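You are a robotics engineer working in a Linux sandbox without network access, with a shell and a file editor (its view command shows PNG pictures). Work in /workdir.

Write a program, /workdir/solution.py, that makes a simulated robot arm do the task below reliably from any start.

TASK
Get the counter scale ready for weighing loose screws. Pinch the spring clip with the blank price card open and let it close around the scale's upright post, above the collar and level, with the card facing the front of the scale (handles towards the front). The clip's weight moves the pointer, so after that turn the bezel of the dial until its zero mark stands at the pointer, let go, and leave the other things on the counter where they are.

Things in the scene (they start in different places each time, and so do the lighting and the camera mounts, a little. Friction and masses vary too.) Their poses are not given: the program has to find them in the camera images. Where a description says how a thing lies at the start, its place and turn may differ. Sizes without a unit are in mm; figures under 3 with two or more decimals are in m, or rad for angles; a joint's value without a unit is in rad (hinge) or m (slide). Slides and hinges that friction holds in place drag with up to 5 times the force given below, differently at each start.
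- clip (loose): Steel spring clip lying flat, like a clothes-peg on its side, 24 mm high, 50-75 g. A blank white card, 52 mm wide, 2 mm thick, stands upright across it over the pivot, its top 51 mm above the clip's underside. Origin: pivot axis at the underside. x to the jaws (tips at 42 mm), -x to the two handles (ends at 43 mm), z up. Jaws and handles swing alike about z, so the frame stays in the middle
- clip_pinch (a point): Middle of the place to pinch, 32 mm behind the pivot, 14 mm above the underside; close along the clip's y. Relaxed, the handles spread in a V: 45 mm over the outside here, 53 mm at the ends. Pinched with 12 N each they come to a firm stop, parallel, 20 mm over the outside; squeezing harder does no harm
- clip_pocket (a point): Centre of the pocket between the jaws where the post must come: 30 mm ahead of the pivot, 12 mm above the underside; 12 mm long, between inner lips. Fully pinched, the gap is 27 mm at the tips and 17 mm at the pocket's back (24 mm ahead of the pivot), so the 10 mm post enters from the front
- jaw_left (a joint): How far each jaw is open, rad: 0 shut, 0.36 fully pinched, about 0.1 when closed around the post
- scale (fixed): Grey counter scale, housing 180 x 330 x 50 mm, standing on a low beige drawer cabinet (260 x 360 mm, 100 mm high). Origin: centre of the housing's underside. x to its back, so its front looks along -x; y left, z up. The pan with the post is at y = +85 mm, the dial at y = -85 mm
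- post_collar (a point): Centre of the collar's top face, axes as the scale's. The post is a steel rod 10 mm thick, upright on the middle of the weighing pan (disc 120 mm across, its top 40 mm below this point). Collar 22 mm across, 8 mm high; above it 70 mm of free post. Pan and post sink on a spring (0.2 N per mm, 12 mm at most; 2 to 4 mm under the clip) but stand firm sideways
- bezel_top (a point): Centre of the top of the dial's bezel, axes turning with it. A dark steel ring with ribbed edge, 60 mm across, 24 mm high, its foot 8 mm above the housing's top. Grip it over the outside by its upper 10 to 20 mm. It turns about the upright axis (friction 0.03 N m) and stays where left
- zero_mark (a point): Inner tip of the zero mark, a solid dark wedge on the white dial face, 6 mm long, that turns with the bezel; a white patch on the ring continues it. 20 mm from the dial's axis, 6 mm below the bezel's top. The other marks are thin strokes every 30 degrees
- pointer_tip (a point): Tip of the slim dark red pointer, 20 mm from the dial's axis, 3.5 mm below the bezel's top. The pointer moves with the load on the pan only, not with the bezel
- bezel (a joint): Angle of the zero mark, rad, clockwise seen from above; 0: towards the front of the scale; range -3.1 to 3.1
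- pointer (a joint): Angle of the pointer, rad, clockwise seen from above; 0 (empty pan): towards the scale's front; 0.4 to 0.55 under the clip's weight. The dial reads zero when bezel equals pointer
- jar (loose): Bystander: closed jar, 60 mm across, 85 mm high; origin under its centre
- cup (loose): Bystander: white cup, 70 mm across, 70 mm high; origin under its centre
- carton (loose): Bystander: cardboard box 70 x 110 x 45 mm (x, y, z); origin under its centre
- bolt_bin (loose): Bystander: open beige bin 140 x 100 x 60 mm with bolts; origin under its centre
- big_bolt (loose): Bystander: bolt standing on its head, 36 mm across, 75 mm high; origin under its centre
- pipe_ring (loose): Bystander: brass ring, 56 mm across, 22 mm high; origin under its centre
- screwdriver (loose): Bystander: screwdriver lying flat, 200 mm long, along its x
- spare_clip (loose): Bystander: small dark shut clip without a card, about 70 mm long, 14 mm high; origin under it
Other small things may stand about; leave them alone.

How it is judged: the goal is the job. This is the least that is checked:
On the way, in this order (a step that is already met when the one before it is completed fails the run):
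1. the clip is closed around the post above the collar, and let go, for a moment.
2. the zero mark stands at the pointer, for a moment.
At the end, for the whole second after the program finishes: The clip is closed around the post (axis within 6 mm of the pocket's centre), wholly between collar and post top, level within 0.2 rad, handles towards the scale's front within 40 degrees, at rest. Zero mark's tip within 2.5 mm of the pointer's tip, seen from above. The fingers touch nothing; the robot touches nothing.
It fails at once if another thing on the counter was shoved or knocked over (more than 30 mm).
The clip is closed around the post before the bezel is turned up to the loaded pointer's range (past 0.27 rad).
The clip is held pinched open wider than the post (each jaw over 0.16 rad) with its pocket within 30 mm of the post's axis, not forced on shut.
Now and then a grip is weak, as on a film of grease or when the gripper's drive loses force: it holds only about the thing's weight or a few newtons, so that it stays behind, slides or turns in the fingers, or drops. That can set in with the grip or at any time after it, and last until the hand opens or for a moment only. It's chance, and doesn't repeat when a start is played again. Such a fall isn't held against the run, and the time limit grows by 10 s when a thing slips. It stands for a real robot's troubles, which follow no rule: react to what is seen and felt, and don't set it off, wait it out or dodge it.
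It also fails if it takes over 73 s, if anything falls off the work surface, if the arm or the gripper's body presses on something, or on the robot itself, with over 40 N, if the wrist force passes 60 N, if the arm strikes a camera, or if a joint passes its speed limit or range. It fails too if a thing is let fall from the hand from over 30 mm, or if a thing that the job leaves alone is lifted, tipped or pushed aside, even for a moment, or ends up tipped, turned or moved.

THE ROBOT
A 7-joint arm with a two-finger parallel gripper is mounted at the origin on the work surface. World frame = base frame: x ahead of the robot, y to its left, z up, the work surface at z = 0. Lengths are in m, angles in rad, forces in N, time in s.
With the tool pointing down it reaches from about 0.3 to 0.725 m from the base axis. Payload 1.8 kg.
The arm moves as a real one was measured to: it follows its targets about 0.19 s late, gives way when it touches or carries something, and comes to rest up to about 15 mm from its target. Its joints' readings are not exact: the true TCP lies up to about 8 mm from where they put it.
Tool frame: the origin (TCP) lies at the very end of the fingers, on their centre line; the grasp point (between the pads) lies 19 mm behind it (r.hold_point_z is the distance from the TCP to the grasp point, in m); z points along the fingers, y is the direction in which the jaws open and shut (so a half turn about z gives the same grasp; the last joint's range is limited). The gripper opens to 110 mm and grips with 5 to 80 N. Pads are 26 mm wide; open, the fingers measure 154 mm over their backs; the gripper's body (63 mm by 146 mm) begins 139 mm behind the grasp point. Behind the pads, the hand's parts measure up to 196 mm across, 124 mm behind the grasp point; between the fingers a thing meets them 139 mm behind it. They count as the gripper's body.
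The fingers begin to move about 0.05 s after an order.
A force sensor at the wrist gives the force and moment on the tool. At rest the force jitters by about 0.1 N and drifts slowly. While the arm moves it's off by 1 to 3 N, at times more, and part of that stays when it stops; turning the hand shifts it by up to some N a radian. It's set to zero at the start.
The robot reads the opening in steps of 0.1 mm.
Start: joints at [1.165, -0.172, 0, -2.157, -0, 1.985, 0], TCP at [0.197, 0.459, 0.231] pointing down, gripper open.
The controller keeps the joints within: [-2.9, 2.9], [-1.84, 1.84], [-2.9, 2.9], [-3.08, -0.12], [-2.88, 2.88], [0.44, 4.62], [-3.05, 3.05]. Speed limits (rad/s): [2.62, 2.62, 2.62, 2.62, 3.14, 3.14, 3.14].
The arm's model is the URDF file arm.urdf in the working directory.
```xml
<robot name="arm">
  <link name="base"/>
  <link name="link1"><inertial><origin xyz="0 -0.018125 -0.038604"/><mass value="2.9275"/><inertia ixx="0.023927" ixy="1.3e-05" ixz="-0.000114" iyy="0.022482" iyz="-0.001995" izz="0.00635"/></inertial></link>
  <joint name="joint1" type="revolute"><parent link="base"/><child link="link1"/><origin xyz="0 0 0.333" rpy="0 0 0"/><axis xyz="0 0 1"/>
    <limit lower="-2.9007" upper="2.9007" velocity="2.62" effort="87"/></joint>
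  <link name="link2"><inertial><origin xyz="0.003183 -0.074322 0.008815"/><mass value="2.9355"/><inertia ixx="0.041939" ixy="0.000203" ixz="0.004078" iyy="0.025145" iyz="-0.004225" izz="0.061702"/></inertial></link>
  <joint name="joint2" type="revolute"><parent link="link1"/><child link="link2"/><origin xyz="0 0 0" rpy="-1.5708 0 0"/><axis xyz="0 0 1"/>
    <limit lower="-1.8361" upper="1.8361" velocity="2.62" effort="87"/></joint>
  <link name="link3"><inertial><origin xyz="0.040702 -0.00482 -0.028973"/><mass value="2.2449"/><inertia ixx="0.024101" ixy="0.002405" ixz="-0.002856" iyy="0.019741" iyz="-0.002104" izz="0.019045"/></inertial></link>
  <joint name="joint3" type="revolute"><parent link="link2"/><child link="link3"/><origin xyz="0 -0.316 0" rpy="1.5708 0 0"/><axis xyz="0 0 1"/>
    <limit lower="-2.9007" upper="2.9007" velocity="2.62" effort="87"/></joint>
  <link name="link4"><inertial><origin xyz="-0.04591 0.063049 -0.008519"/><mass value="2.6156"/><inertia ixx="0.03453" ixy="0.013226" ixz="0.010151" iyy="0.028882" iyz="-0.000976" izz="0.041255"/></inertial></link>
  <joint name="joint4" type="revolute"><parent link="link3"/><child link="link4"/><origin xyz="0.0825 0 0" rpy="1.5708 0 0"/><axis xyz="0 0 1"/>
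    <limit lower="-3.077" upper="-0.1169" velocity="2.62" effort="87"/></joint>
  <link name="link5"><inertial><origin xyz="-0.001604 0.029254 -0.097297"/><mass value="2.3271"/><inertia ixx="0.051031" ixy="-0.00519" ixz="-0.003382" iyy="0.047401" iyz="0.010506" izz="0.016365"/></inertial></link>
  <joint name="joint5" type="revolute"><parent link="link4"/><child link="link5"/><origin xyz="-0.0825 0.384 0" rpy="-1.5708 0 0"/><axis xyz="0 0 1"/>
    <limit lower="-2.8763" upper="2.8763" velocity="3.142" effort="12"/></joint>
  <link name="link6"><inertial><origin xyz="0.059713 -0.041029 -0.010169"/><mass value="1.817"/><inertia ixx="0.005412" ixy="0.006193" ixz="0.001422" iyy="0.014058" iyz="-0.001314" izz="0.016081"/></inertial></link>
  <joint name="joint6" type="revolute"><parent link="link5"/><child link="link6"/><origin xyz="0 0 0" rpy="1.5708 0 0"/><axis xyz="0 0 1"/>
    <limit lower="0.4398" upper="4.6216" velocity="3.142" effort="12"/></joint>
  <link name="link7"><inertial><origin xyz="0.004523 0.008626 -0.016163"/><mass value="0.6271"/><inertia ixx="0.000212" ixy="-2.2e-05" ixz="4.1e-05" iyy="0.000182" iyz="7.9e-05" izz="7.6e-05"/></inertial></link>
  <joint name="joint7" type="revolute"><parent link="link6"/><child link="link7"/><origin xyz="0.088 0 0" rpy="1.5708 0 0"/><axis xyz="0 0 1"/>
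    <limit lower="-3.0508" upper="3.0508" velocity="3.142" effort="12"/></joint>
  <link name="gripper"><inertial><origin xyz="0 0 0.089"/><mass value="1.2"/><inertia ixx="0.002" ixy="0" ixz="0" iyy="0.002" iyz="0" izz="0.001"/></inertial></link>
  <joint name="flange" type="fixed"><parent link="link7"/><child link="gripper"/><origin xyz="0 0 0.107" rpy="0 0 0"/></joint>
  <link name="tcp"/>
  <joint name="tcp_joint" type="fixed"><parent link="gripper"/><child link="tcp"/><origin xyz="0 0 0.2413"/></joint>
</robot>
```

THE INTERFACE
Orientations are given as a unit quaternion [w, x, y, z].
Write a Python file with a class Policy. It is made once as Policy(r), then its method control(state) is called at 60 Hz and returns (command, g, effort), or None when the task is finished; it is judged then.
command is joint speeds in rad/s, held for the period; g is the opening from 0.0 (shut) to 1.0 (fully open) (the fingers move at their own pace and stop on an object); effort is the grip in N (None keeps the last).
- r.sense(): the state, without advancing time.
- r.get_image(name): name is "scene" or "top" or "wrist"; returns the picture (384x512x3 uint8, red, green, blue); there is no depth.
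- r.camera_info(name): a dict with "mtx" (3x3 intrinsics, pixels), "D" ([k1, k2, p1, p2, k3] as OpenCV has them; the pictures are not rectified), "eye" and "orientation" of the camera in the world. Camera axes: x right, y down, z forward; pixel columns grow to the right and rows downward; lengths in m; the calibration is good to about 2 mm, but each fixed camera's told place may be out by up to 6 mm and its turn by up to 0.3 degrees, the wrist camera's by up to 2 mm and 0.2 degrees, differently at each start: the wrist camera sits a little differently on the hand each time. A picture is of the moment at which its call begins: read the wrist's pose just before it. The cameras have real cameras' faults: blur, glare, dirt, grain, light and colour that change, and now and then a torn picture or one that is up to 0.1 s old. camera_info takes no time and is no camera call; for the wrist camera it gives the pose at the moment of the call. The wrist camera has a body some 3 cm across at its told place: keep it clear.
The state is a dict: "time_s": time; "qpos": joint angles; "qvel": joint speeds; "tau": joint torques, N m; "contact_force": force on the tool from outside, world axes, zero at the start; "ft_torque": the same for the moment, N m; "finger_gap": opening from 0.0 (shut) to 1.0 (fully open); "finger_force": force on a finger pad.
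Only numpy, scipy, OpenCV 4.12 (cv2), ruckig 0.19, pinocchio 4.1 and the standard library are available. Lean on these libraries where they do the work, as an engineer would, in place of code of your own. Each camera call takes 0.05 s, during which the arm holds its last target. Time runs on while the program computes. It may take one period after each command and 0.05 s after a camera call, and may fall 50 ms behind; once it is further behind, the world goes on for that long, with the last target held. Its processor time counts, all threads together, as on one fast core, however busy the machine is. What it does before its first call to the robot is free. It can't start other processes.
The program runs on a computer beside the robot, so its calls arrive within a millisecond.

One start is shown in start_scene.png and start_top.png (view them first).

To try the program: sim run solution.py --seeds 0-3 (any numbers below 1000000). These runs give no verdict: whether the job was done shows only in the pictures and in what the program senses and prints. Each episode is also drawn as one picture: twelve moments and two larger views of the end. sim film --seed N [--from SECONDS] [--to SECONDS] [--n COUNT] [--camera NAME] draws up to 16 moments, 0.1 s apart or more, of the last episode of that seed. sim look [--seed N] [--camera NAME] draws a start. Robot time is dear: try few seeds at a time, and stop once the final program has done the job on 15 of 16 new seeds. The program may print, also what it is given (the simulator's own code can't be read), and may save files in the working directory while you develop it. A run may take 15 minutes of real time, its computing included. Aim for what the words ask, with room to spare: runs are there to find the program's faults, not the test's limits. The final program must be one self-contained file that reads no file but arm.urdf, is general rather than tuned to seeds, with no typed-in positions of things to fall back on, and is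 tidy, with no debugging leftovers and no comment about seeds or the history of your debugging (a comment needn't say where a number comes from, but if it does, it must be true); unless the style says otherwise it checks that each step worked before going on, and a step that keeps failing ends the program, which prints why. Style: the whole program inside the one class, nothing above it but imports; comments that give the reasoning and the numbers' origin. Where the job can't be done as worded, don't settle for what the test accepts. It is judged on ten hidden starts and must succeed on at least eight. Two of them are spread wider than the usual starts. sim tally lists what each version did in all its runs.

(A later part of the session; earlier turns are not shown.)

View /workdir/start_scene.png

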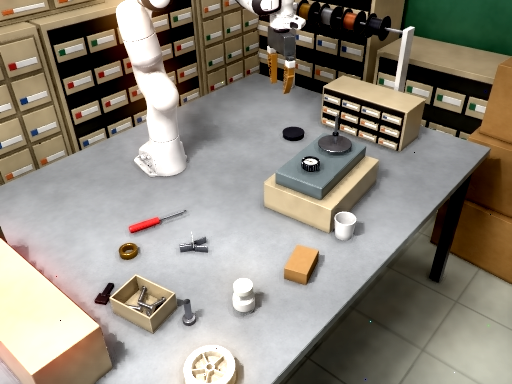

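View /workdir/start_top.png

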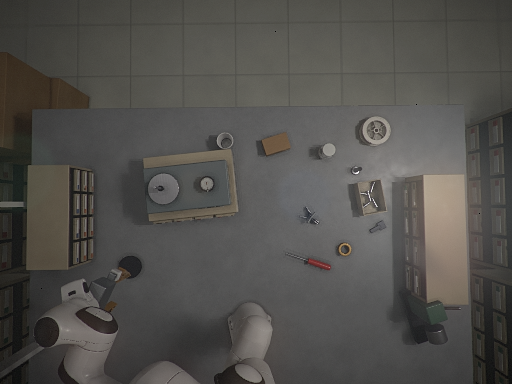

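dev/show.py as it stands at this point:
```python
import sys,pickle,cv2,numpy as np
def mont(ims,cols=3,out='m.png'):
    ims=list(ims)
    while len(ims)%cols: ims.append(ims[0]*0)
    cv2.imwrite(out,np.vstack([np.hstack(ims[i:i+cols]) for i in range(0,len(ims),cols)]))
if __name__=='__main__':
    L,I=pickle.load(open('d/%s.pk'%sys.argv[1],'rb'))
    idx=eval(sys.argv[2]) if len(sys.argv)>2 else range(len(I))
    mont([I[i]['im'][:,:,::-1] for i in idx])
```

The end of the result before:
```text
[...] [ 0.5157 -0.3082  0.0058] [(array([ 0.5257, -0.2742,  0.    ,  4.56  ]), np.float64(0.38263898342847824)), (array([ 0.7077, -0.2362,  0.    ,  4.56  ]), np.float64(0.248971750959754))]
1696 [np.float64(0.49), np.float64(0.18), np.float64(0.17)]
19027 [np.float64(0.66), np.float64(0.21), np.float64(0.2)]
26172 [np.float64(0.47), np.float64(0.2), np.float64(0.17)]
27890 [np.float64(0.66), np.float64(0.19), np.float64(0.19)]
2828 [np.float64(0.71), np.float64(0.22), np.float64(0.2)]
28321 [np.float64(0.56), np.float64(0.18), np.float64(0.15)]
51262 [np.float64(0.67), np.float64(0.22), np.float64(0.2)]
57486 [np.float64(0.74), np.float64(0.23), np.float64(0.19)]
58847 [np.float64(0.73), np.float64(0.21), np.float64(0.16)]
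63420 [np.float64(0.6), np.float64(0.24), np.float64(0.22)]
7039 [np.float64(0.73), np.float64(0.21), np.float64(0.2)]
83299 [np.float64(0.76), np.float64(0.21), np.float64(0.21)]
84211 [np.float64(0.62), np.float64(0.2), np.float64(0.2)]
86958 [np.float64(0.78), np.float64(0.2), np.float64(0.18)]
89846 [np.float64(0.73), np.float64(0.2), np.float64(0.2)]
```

```bash
cd /workdir; awk 'length>120' solution.py; sim run solution.py --seeds 2000-2007 | grep -v drawn
```

```text
seed 2000: ran (31.17 s, 0.62 s of it while the program computed)
  peaks (forces smoothed over 0.04 s; joint_speed as a share of its limit): {'wrist_N': 5.52, 'joint_speed': 0.54}
  printed:
    [ 5.2 s] clip at (0.544, -0.320) m, heading -0.64 rad
    [20.8 s] clip on the post, its middle 29 mm above the collar, tilt -0.09 rad
    [22.5 s] pointer at 0.52 rad, zero mark at -0.74 rad
    [29.7 s] pointer at 0.52 rad, zero mark at 0.53 rad
    [29.7 s] done
seed 2001: ran (30.94 s, 0.57 s of it while the program computed)
  peaks (forces smoothed over 0.04 s; joint_speed as a share of its limit): {'wrist_N': 8.05, 'joint_speed': 0.54}
  printed:
    [ 5.2 s] clip at (0.402, -0.217) m, heading -1.60 rad
    [20.5 s] clip on the post, its middle 31 mm above the collar, tilt -0.09 rad
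    [22.2 s] pointer at 0.47 rad, zero mark at -0.92 rad
    [29.5 s] pointer at 0.50 rad, zero mark at 0.49 rad
    [29.5 s] done
seed 2002: ran (30.04 s, 0.66 s of it while the program computed)
  peaks (forces smoothed over 0.04 s; joint_speed as a share of its limit): {'wrist_N': 5.39, 'joint_speed': 0.54}
  printed:
    [ 5.2 s] clip at (0.580, -0.255) m, heading -0.88 rad
    [20.5 s] clip on the post, its middle 30 mm above the collar, tilt -0.10 rad
    [22.2 s] pointer at 0.56 rad, zero mark at -0.85 rad
    [28.6 s] pointer at 0.58 rad, zero mark at 0.56 rad
    [28.6 s] done
seed 2003: ran (30.52 s, 0.57 s of it while the program computed)
  peaks (forces smoothed over 0.04 s; joint_speed as a share of its limit): {'wrist_N': 6.84, 'joint_speed': 0.53}
  printed:
    [ 5.7 s] clip at (0.355, -0.348) m, heading -2.44 rad
    [21.7 s] clip on the post, its middle 28 mm above the collar, tilt -0.09 rad
    [23.4 s] pointer at 0.50 rad, zero mark at -0.59 rad
    [29.1 s] pointer at 0.51 rad, zero mark at 0.49 rad
    [29.1 s] done
seed 2004: ran (38.23 s, 0.5 s of it while the program computed)
  peaks (forces smoothed over 0.04 s; joint_speed as a share of its limit): {'wrist_N': 7.01, 'joint_speed': 0.52}
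  printed:
    [ 5.6 s] clip at (0.539, -0.286) m, heading -2.68 rad
    [21.6 s] clip on the post, its middle 29 mm above the collar, tilt -0.05 rad
    [23.4 s] pointer at 0.46 rad, zero mark at -0.61 rad
    [31.4 s] pointer at 0.43 rad, zero mark at 0.48 rad
    [36.8 s] pointer at 0.42 rad, zero mark at 0.39 rad
    [36.8 s] done
seed 2005: ran (33.15 s, 0.7 s of it while the program computed)
  peaks (forces smoothed over 0.04 s; joint_speed as a share of its limit): {'wrist_N': 5.73, 'joint_speed': 0.51}
  printed:
    [ 5.0 s] clip at (0.556, -0.144) m, heading 0.60 rad
    [21.6 s] clip on the post, its middle 28 mm above the collar, tilt -0.15 rad
    [23.4 s] pointer at 0.51 rad, zero mark at -0.46 rad
    [31.7 s] pointer at 0.51 rad, zero mark at 0.52 rad
    [31.7 s] done
seed 2006: ran (31.44 s, 0.69 s of it while the program computed)
  peaks (forces smoothed over 0.04 s; joint_speed as a share of its limit): {'wrist_N': 7.23, 'joint_speed': 0.69}
  printed:
    [ 5.0 s] clip at (0.504, -0.149) m, heading 1.08 rad
    [20.7 s] clip on the post, its middle 29 mm above the collar, tilt -0.08 rad
    [22.4 s] pointer at 0.49 rad, zero mark at -0.13 rad
    [30.0 s] pointer at 0.54 rad, zero mark at 0.51 rad
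    [30.0 s] done
seed 2007: ran (32.91 s, 0.64 s of it while the program computed)
  peaks (forces smoothed over 0.04 s; joint_speed as a share of its limit): {'wrist_N': 5.35, 'joint_speed': 0.46}
  printed:
    [ 5.9 s] clip at (0.591, -0.313) m, heading -2.80 rad
    [22.3 s] clip on the post, its middle 27 mm above the collar, tilt -0.11 rad
    [24.0 s] pointer at 0.55 rad, zero mark at -0.01 rad
    [31.5 s] pointer at 0.55 rad, zero mark at 0.56 rad
    [31.5 s] done
8 run
```

```bash
cd /workdir; sim run solution.py --seeds 2008-2015 | grep -v drawn; python -c "
import cv2,glob,sys;sys.path.insert(0,'dev');from show import mont
F=[cv2.imread(glob.glob(f'pics/film_*_{s}.png')[0]) for s in range(2000,2016)]
mont([cv2.resize(f[675+150:675+330,180:360],(360,360),interpolation=cv2.INTER_CUBIC) for f in F],4,'m.png')
mont([cv2.resize(cv2.absdiff(f[0:225,0:300],f[450:675,900:1200]),(450,338))*2 for f in F],4,'m2.png')
mont([cv2.resize(f[450+40:450+140,900+120:900+240],(420,350),interpolation=cv2.INTER_CUBIC) for f in F],4,'m3.png')"
```

View /workdir/m.png

View /workdir/m2.png

```text
seed 2008: ran (31.59 s, 0.68 s of it while the program computed)
  peaks (forces smoothed over 0.04 s; joint_speed as a share of its limit): {'wrist_N': 5.27, 'joint_speed': 0.57}
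  printed:
    [ 5.4 s] clip at (0.457, -0.352) m, heading 0.72 rad
    [21.2 s] clip on the post, its middle 29 mm above the collar, tilt -0.06 rad
    [23.0 s] pointer at 0.44 rad, zero mark at -0.70 rad
    [30.1 s] pointer at 0.45 rad, zero mark at 0.46 rad
    [30.1 s] done
seed 2009: ran (29.76 s, 0.69 s of it while the program computed)
  peaks (forces smoothed over 0.04 s; joint_speed as a share of its limit): {'wrist_N': 6.51, 'joint_speed': 0.49}
  printed:
    [ 5.2 s] clip at (0.508, -0.210) m, heading -1.60 rad
    [21.1 s] clip on the post, its middle 29 mm above the collar, tilt -0.07 rad
    [22.8 s] pointer at 0.49 rad, zero mark at -0.35 rad
    [28.3 s] pointer at 0.49 rad, zero mark at 0.48 rad
    [28.3 s] done
seed 2010: ran (35.41 s, 0.72 s of it while the program computed)
  peaks (forces smoothed over 0.04 s; joint_speed as a share of its limit): {'wrist_N': 6.29, 'joint_speed': 0.54}
  printed:
    [ 6.0 s] clip at (0.352, -0.341) m, heading 3.00 rad
    [24.1 s] clip on the post, its middle 29 mm above the collar, tilt -0.09 rad
    [26.0 s] pointer at 0.48 rad, zero mark at -0.78 rad
    [34.0 s] pointer at 0.49 rad, zero mark at 0.50 rad
    [34.0 s] done
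seed 2011: ran (34.62 s, 0.47 s of it while the program computed)
  peaks (forces smoothed over 0.04 s; joint_speed as a share of its limit): {'wrist_N': 6.37, 'joint_speed': 0.43}
  printed:
    [ 6.0 s] clip at (0.441, -0.274) m, heading 3.00 rad
    [23.4 s] clip on the post, its middle 30 mm above the collar, tilt -0.10 rad
    [25.2 s] pointer at 0.46 rad, zero mark at -0.05 rad
    [33.2 s] pointer at 0.48 rad, zero mark at 0.47 rad
    [33.2 s] done
seed 2012: ran (32.44 s, 0.54 s of it while the program computed)
  peaks (forces smoothed over 0.04 s; joint_speed as a share of its limit): {'wrist_N': 5.96, 'joint_speed': 0.63}
  printed:
    [ 5.5 s] clip at (0.342, -0.369) m, heading 1.20 rad
    [21.5 s] clip on the post, its middle 30 mm above the collar, tilt -0.09 rad
    [23.1 s] pointer at 0.46 rad, zero mark at -0.53 rad
    [31.0 s] pointer at 0.48 rad, zero mark at 0.47 rad
    [31.0 s] done
seed 2013: ran (32.76 s, 0.56 s of it while the program computed)
  peaks (forces smoothed over 0.04 s; joint_speed as a share of its limit): {'wrist_N': 5.08, 'joint_speed': 0.52}
  printed:
    [ 5.4 s] clip at (0.560, -0.363) m, heading -2.08 rad
    [21.3 s] clip on the post, its middle 27 mm above the collar, tilt -0.09 rad
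    [23.1 s] pointer at 0.43 rad, zero mark at -0.61 rad
    [31.3 s] pointer at 0.43 rad, zero mark at 0.43 rad
    [31.3 s] done
seed 2014: ran (31.66 s, 0.56 s of it while the program computed)
  peaks (forces smoothed over 0.04 s; joint_speed as a share of its limit): {'wrist_N': 6.24, 'joint_speed': 0.52}
  printed:
    [ 5.3 s] clip at (0.476, -0.315) m, heading -0.76 rad
    [21.6 s] clip on the post, its middle 29 mm above the collar, tilt -0.16 rad
    [23.2 s] pointer at 0.46 rad, zero mark at -0.57 rad
    [30.2 s] pointer at 0.47 rad, zero mark at 0.46 rad
    [30.2 s] done
seed 2015: ran (33.27 s, 0.54 s of it while the program computed)
  peaks (forces smoothed over 0.04 s; joint_speed as a share of its limit): {'wrist_N': 7.51, 'joint_speed': 0.54}
  printed:
    [ 5.4 s] clip at (0.518, -0.208) m, heading -2.56 rad
    [21.7 s] clip on the post, its middle 29 mm above the collar, tilt -0.11 rad
    [23.3 s] pointer at 0.49 rad, zero mark at -0.99 rad
    [31.8 s] pointer at 0.52 rad, zero mark at 0.50 rad
    [31.8 s] done
8 run
```

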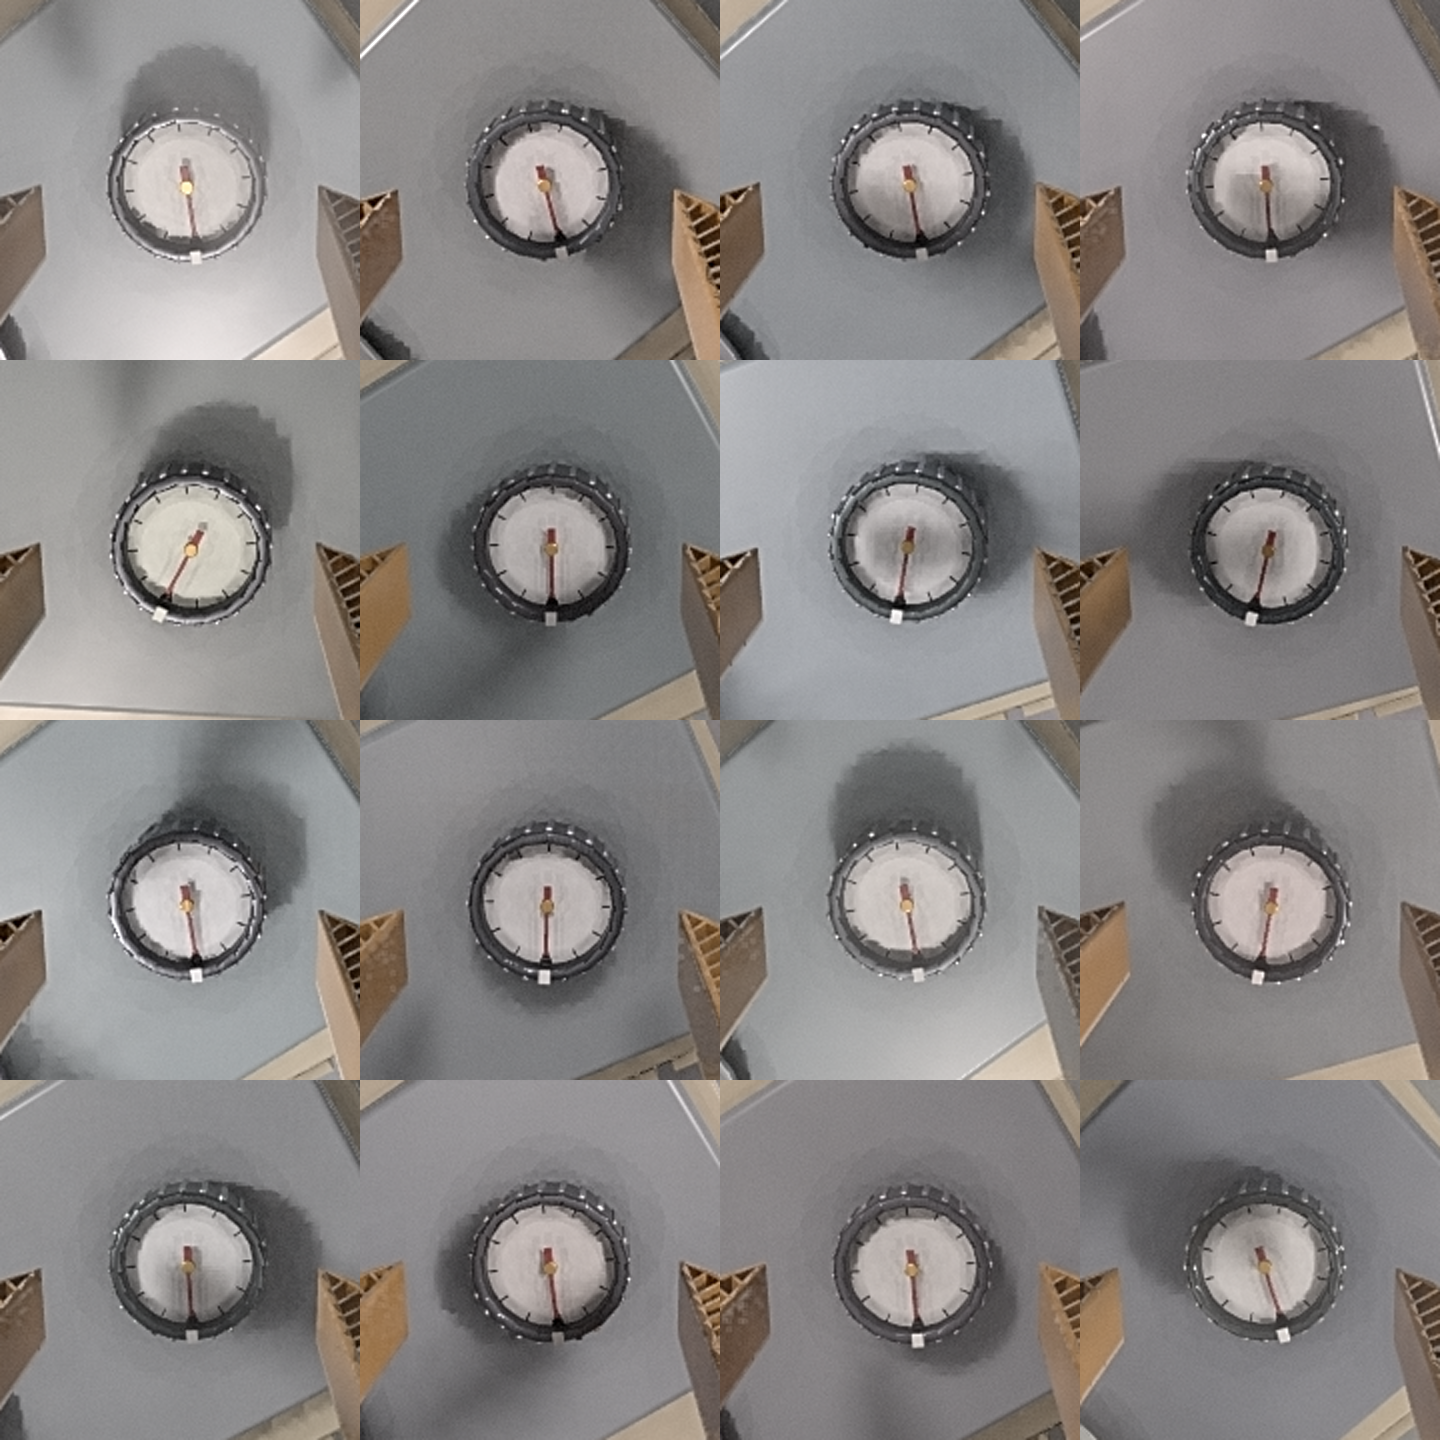

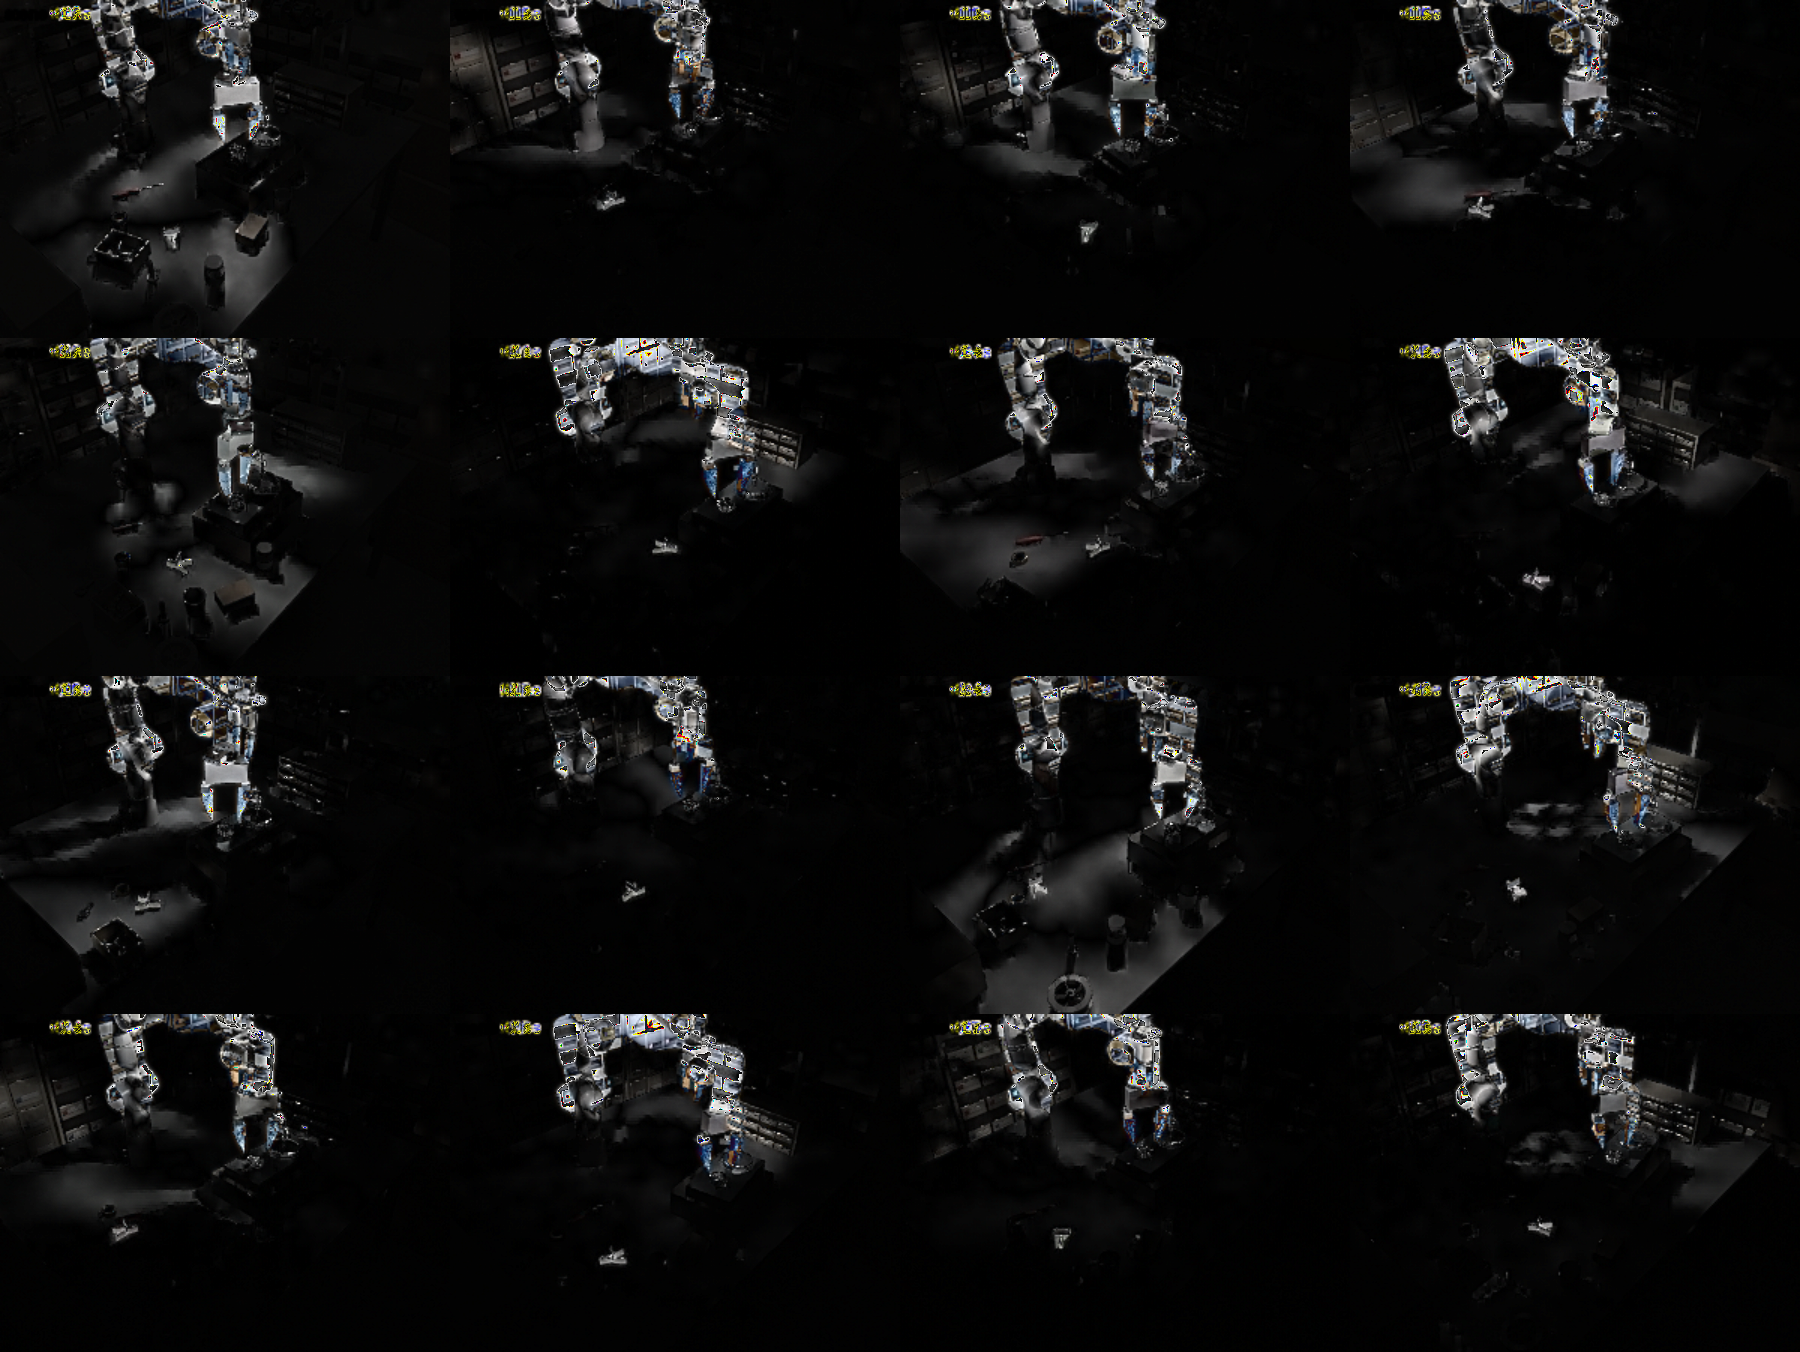

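```bash
cd /workdir; p=$(sim film --seed 2014 --from 18.5 --to 21.7 --n 4 --camera wrist | sed 's/picture: //'); cp $p m.png; sim tally | tail -30; sed -n '275,470p' solution.py; grep -n -i "seed\|debug" solution.py
```

View /workdir/m.png

```text
versions 1-4: 8 runs
version 5, dev/rec.py: 6 runs, on seeds 17-22; peak wrist force 8 N, highest fall 1 mm, largest shift of a thing to be left alone 0 mm
version 6, dev/rec.py: 2 runs, on seeds 20-21; peak wrist force 6 N, highest fall 1 mm, largest shift of a thing to be left alone 0 mm
version 7, dev/rec.py: 1 runs, on seeds 21; peak wrist force 6 N, highest fall 1 mm, largest shift of a thing to be left alone 0 mm
version 8, dev/rec.py: 1 runs, on seeds 3; peak wrist force 5 N, highest fall 1 mm, largest shift of a thing to be left alone 0 mm
version 9, dev/rec.py: 1 runs, on seeds 7; peak wrist force 5 N, highest fall 181 mm, largest shift of a thing to be left alone 0 mm
version 10, dev/rec.py: 1 runs, on seeds 7; peak wrist force 5 N, highest fall 73 mm, largest shift of a thing to be left alone 0 mm
version 11, dev/rec.py: 1 runs, on seeds 8; peak wrist force 13 N, highest fall 1 mm, largest shift of a thing to be left alone 0 mm
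version 12, dev/rec.py: 1 runs, on seeds 25; peak wrist force 10 N, highest fall 1 mm, largest shift of a thing to be left alone 0 mm
version 13, solution.py: 9 runs, on seeds 25,1000-1007; peak wrist force 12 N, highest fall 1 mm, largest shift of a thing to be left alone 0 mm
version 14, dev/rec.py: 1 runs, on seeds 1005; peak wrist force 4 N, highest fall 0 mm, largest shift of a thing to be left alone 0 mm
version 15, dev/rec.py: 1 runs, on seeds 1005; peak wrist force 4 N, highest fall 1 mm, largest shift of a thing to be left alone 0 mm
version 16, solution.py as it stands: 16 runs, on seeds 2000-2015; peak wrist force 8 N, highest fall 1 mm, largest shift of a thing to be left alone 0 mm
                yield from self.travel(home + [0, 0, 0.09, 0])
                yield from self.settle(0.005)
            yield from self.move(home, 0.06, stop=self.push_detector(12.0))
            yield from self.settle(0.003, 0.6)
        yield from self.fingers(self.CLIP_GAP, 0.4)

    def zero_dial(self):
        """Reads the dial, turns the bezel by the difference and lets go, until it reads zero."""
        self.gap = 0.090   # 15 mm to spare on each side of the bezel
        dial = np.r_[self.place(self.post, (0, self.DIAL_Y - self.POST_Y, self.BEZEL_Z)), self.post[3]]
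        yield from self.travel(self.over(dial, -0.02, 0, 0.035))
        for tries in range(6):
            yield from self.settle()
            reading = self.read_dial(self.look("wrist"), dial)
            # The clip's weight puts the pointer at 0.4 to 0.55 rad, so this also shows it is still on.
            if reading is None or not 0.25 < reading[2] < 0.75:
                self.say("no clear reading of a loaded pointer; looking from one side")
                yield from self.move(self.over(dial, -0.03, 0.015 * (-1) ** tries, 0.035))
                continue
            dial, mark, pointer = reading
            self.say(f"pointer at {pointer:.2f} rad, zero mark at {mark:.2f} rad")
            if abs(pointer - mark) < 0.04:   # 0.8 mm at the tips
                return
            yield from self.turn_bezel(dial, np.clip(pointer - mark, -2.4, 2.4))
        raise self.Failure("the zero mark could not be brought to the pointer")

    def turn_bezel(self, dial, turn):
        """Turns the bezel clockwise by `turn`, the wrist's stroke centred on the scale's yaw."""
        start = dial + [0, 0, 0, turn / 2]
        yield from self.move(self.over(start, 0, 0, 0.015))
        yield from self.settle()
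        if (yield from self.move(self.over(start, 0, 0, -0.014), 0.08, stop=self.push_detector(8.0))):
            yield from self.settle(0.002, 1.0)
            self.effort = 25.0   # the worst drag, 0.15 N m, takes 2.5 N of friction per pad
            gap = yield from self.fingers(0.0)
            if abs(gap - 0.058) < 0.006:
                # In trials the bezel stopped about 0.02 rad short of the hand's turn.
                yield from self.move(self.planned() - [0, 0, 0, turn + np.copysign(0.02, turn)])
                yield from self.settle(0.002, 1.0)
            yield from self.fingers(0.090)
        yield from self.rise(dial[2] + 0.035)

    # ------------------------------------------------------------------ geometry

    @staticmethod
    def wrap(angle):
        return (angle + np.pi) % (2 * np.pi) - np.pi

    @staticmethod
    def place(pose, points):
        """Points given in the frame of `pose`, in the frame that `pose` is given in."""
        pitch = pose[4] if len(pose) > 4 else 0.0
        return np.asarray(points) @ pin.rpy.rpyToMatrix(0.0, pitch, pose[3]).T + pose[:3]

    def from_post(self, pose):
        return np.hypot(*(pose[:2] - self.post[:2]))

    def ground(self, pose):
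        """Height of the table or of the scale's housing, whichever is under `pose`."""
        x, y, _ = self.place((0, 0, 0, -self.post[3]), pose[:3] - self.post[:3])
        return self.HOUSING_Z if abs(x) < 0.09 and abs(y + self.POST_Y) < 0.165 else 0.0

    def tool(self, q):
        pin.framesForwardKinematics(self.model, self.data, np.asarray(q))
        return self.data.oMf[self.tcp].copy()

    def hand(self):
        """The hand's pose by the joint readings, its yaw unwrapped to follow the last joint."""
        q = self.state["qpos"]
        T, near = self.tool(q), q[0] - q[6]
        return np.r_[T.translation, near + self.wrap(np.arctan2(T.rotation[1, 0], T.rotation[0, 0]) - near)]

    def planned(self):
        return np.array(self.plan.current_position)

    def finger_gap(self):
        return self.state["finger_gap"] * self.OPENING

    def solve(self, pose, q):
        """Inverse kinematics from a nearby q. Joint 3 stays put, which keeps the elbow up."""
        R = pin.rpy.rpyToMatrix(np.pi, 0.0, pose[3])
        q, used = q.copy(), [0, 1, 3, 4, 5, 6]
        for _ in range(2):
            T = self.tool(q)
            error = np.r_[pose[:3] - T.translation, pin.log3(R @ T.rotation.T)]
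            J = pin.computeFrameJacobian(self.model, self.data, q, self.tcp, pin.LOCAL_WORLD_ALIGNED)[:, used]
            q[used] += np.linalg.solve(J.T @ J + 1e-4 * np.eye(6), J.T @ error)
        return q

    def reachable(self, position, yaw):
        """The nearest hand pose that the arm can take.

        By the URDF the wrist lies 0.088 m inside the TCP and z + 0.015 m above the shoulder, from
        which it reaches 0.72 m. The last joint's range leaves a gap of +-0.2 rad in yaw; a clip
        lying that way is taken askew and squares itself in the pinch.
        """
        x, y, z = position
        bearing = np.arctan2(y, x)
        radius = np.clip(np.hypot(x, y), 0.27, 0.088 + np.sqrt(0.70 ** 2 - (z + 0.015) ** 2))
        q7 = self.wrap(bearing - yaw)
        if abs(q7) > np.pi - 0.08 and abs(self.q_plan[6]) > 2.5:   # mid-gap, keep to the present side
            q7 = np.copysign(q7, self.q_plan[6])
        q7 = np.clip(q7, -self.Q7_MAX, self.Q7_MAX)
        return np.array([radius * np.cos(bearing), radius * np.sin(bearing), z, bearing - q7])

    def over(self, frame, x, y, z):
        """Hand pose at (x, y, z) in `frame`, turned as the frame is."""
        return self.reachable(self.place(frame, (x, y, z)), frame[3])

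    def safe_height(self, a, b):
        """Height at which hand and clip clear everything on the straight way from a to b."""
        passing = np.linalg.norm(np.linspace(a[:2], b[:2], 30) - self.post[:2], axis=1).min()
        return self.OVER_POST_Z if passing < 0.125 else self.CARRY_Z

    # ------------------------------------------------------------------ motion

    def tick(self):
        """Joint speeds that make the arm, and not just its target, follow the plan."""
        q = self.state["qpos"]
        self.q_recent.append(self.q_plan)
        # A joint that has stuck short of a resting plan is nudged on; in motion the nudge fades.
        resting = np.abs(self.q_plan - self.q_recent[0]) < 0.02
        nudge = 0.04 * np.tanh((self.q_recent[0] - q) / 0.005) * (np.abs(self.state["qvel"]) < 0.012)
        self.q_trim += self.DT * np.where(resting, nudge, 2.0 * (self.SAG - self.q_trim))
        self.q_trim = np.clip(self.q_trim, -0.03, 0.03)   # also bounds the push against an obstacle
        target = self.q_plan + self.q_trim + self.DEAD_BAND * np.tanh((self.q_plan - q) / 0.005)
        speed = np.clip((target - self.q_sent) / self.DT, -self.SPEED_MAX, self.SPEED_MAX)
        self.q_sent = self.q_sent + speed * self.DT
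        return speed

    def follow(self):
        """Advances the plan by one period; False once it has arrived."""
        result = self.ruckig.update(self.plan, self.plan_next)
        self.plan_next.pass_to_input(self.plan)
        self.q_plan = self.solve(self.planned(), self.q_plan)
        return result == Result.Working

    def move(self, pose, speed=0.45, blend=0.0, stop=None):
        """Moves to `pose`, handing over to the next move `blend` short of it. False if stopped."""
        plan = self.plan
        if np.allclose(pose, self.planned(), atol=1e-4) and not any(plan.current_velocity):
            return True
        plan.target_position = pose
        plan.max_velocity = [speed] * 3 + [1.7]
        plan.max_acceleration = [1.2] * 3 + [5.0]
        plan.max_jerk = [8.0] * 3 + [30.0]
        while True:
            moving = self.follow()
            yield self.tick()
            stopped = bool(stop and stop())
            if stopped or not moving:
                # The arm's lag softens a stop; exact zeros keep Ruckig from choking on residue.
                plan.current_velocity = plan.current_acceleration = [0.0] * 4
                return not stopped
            if np.linalg.norm((self.planned() - pose) * [1, 1, 1, 0.1]) < blend:
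                return True

    def rise(self, z, blend=0.0, stop=None):
        here = self.planned()
        return (yield from self.move(np.r_[here[:2], max(z, here[2]), here[3]], blend=blend, stop=stop))

    def travel(self, pose, blend=0.0, stop=None):
        """Up, across and down; the corners are cut by less than the height to spare."""
        z = max(self.safe_height(self.planned(), pose), pose[2])
        above = self.reachable(np.r_[pose[:2], z], pose[3])
        return ((yield from self.rise(z, 0.025, stop))
                and (yield from self.move(above, blend=max(blend, 0.03), stop=stop))
                and (yield from self.move(pose, blend=blend, stop=stop)))

    def settle(self, tolerance=0.003, limit=1.5):
        """Waits until the hand stands still at the planned pose (0.01 rad counts as 1 mm)."""
        for _ in range(round(limit / self.DT)):
            error = (self.hand() - self.planned()) * [1, 1, 1, 0.1]
            if np.linalg.norm(error) < tolerance and np.abs(self.state["qvel"]).max() < 0.02:
                break
            yield self.tick()

    def fingers(self, gap, seconds=0.0):
        """Moves the fingers towards `gap` over `seconds` and returns where they came to rest."""
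        for self.gap in np.linspace(self.finger_gap(), gap, round(seconds / self.DT) + 2)[1:]:
            yield self.tick()
        recent = deque(maxlen=9)
        for _ in range(120):
            recent.append(self.finger_gap())
            if len(recent) == recent.maxlen and np.ptp(recent) < 0.0003:
                break
            yield self.tick()
        return recent[-1]

    def push_detector(self, newtons, axes=(2,)):
        """Test for contact. It goes by the change from now, as the sensor's zero wanders."""
        zero = np.array(self.state["contact_force"])
        return lambda: np.linalg.norm((self.state["contact_force"] - zero)[list(axes)]) > newtons

    # ------------------------------------------------------------------ seeing the parts
```

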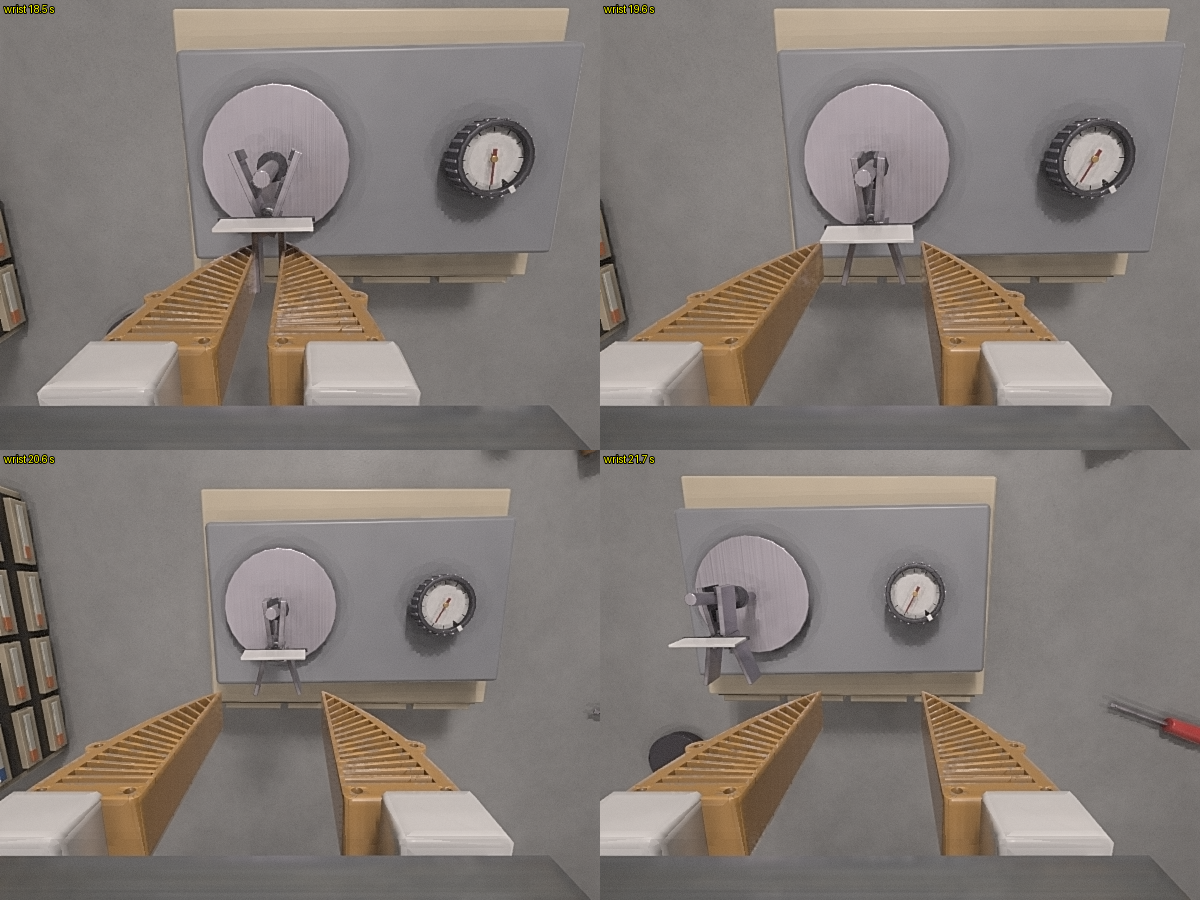

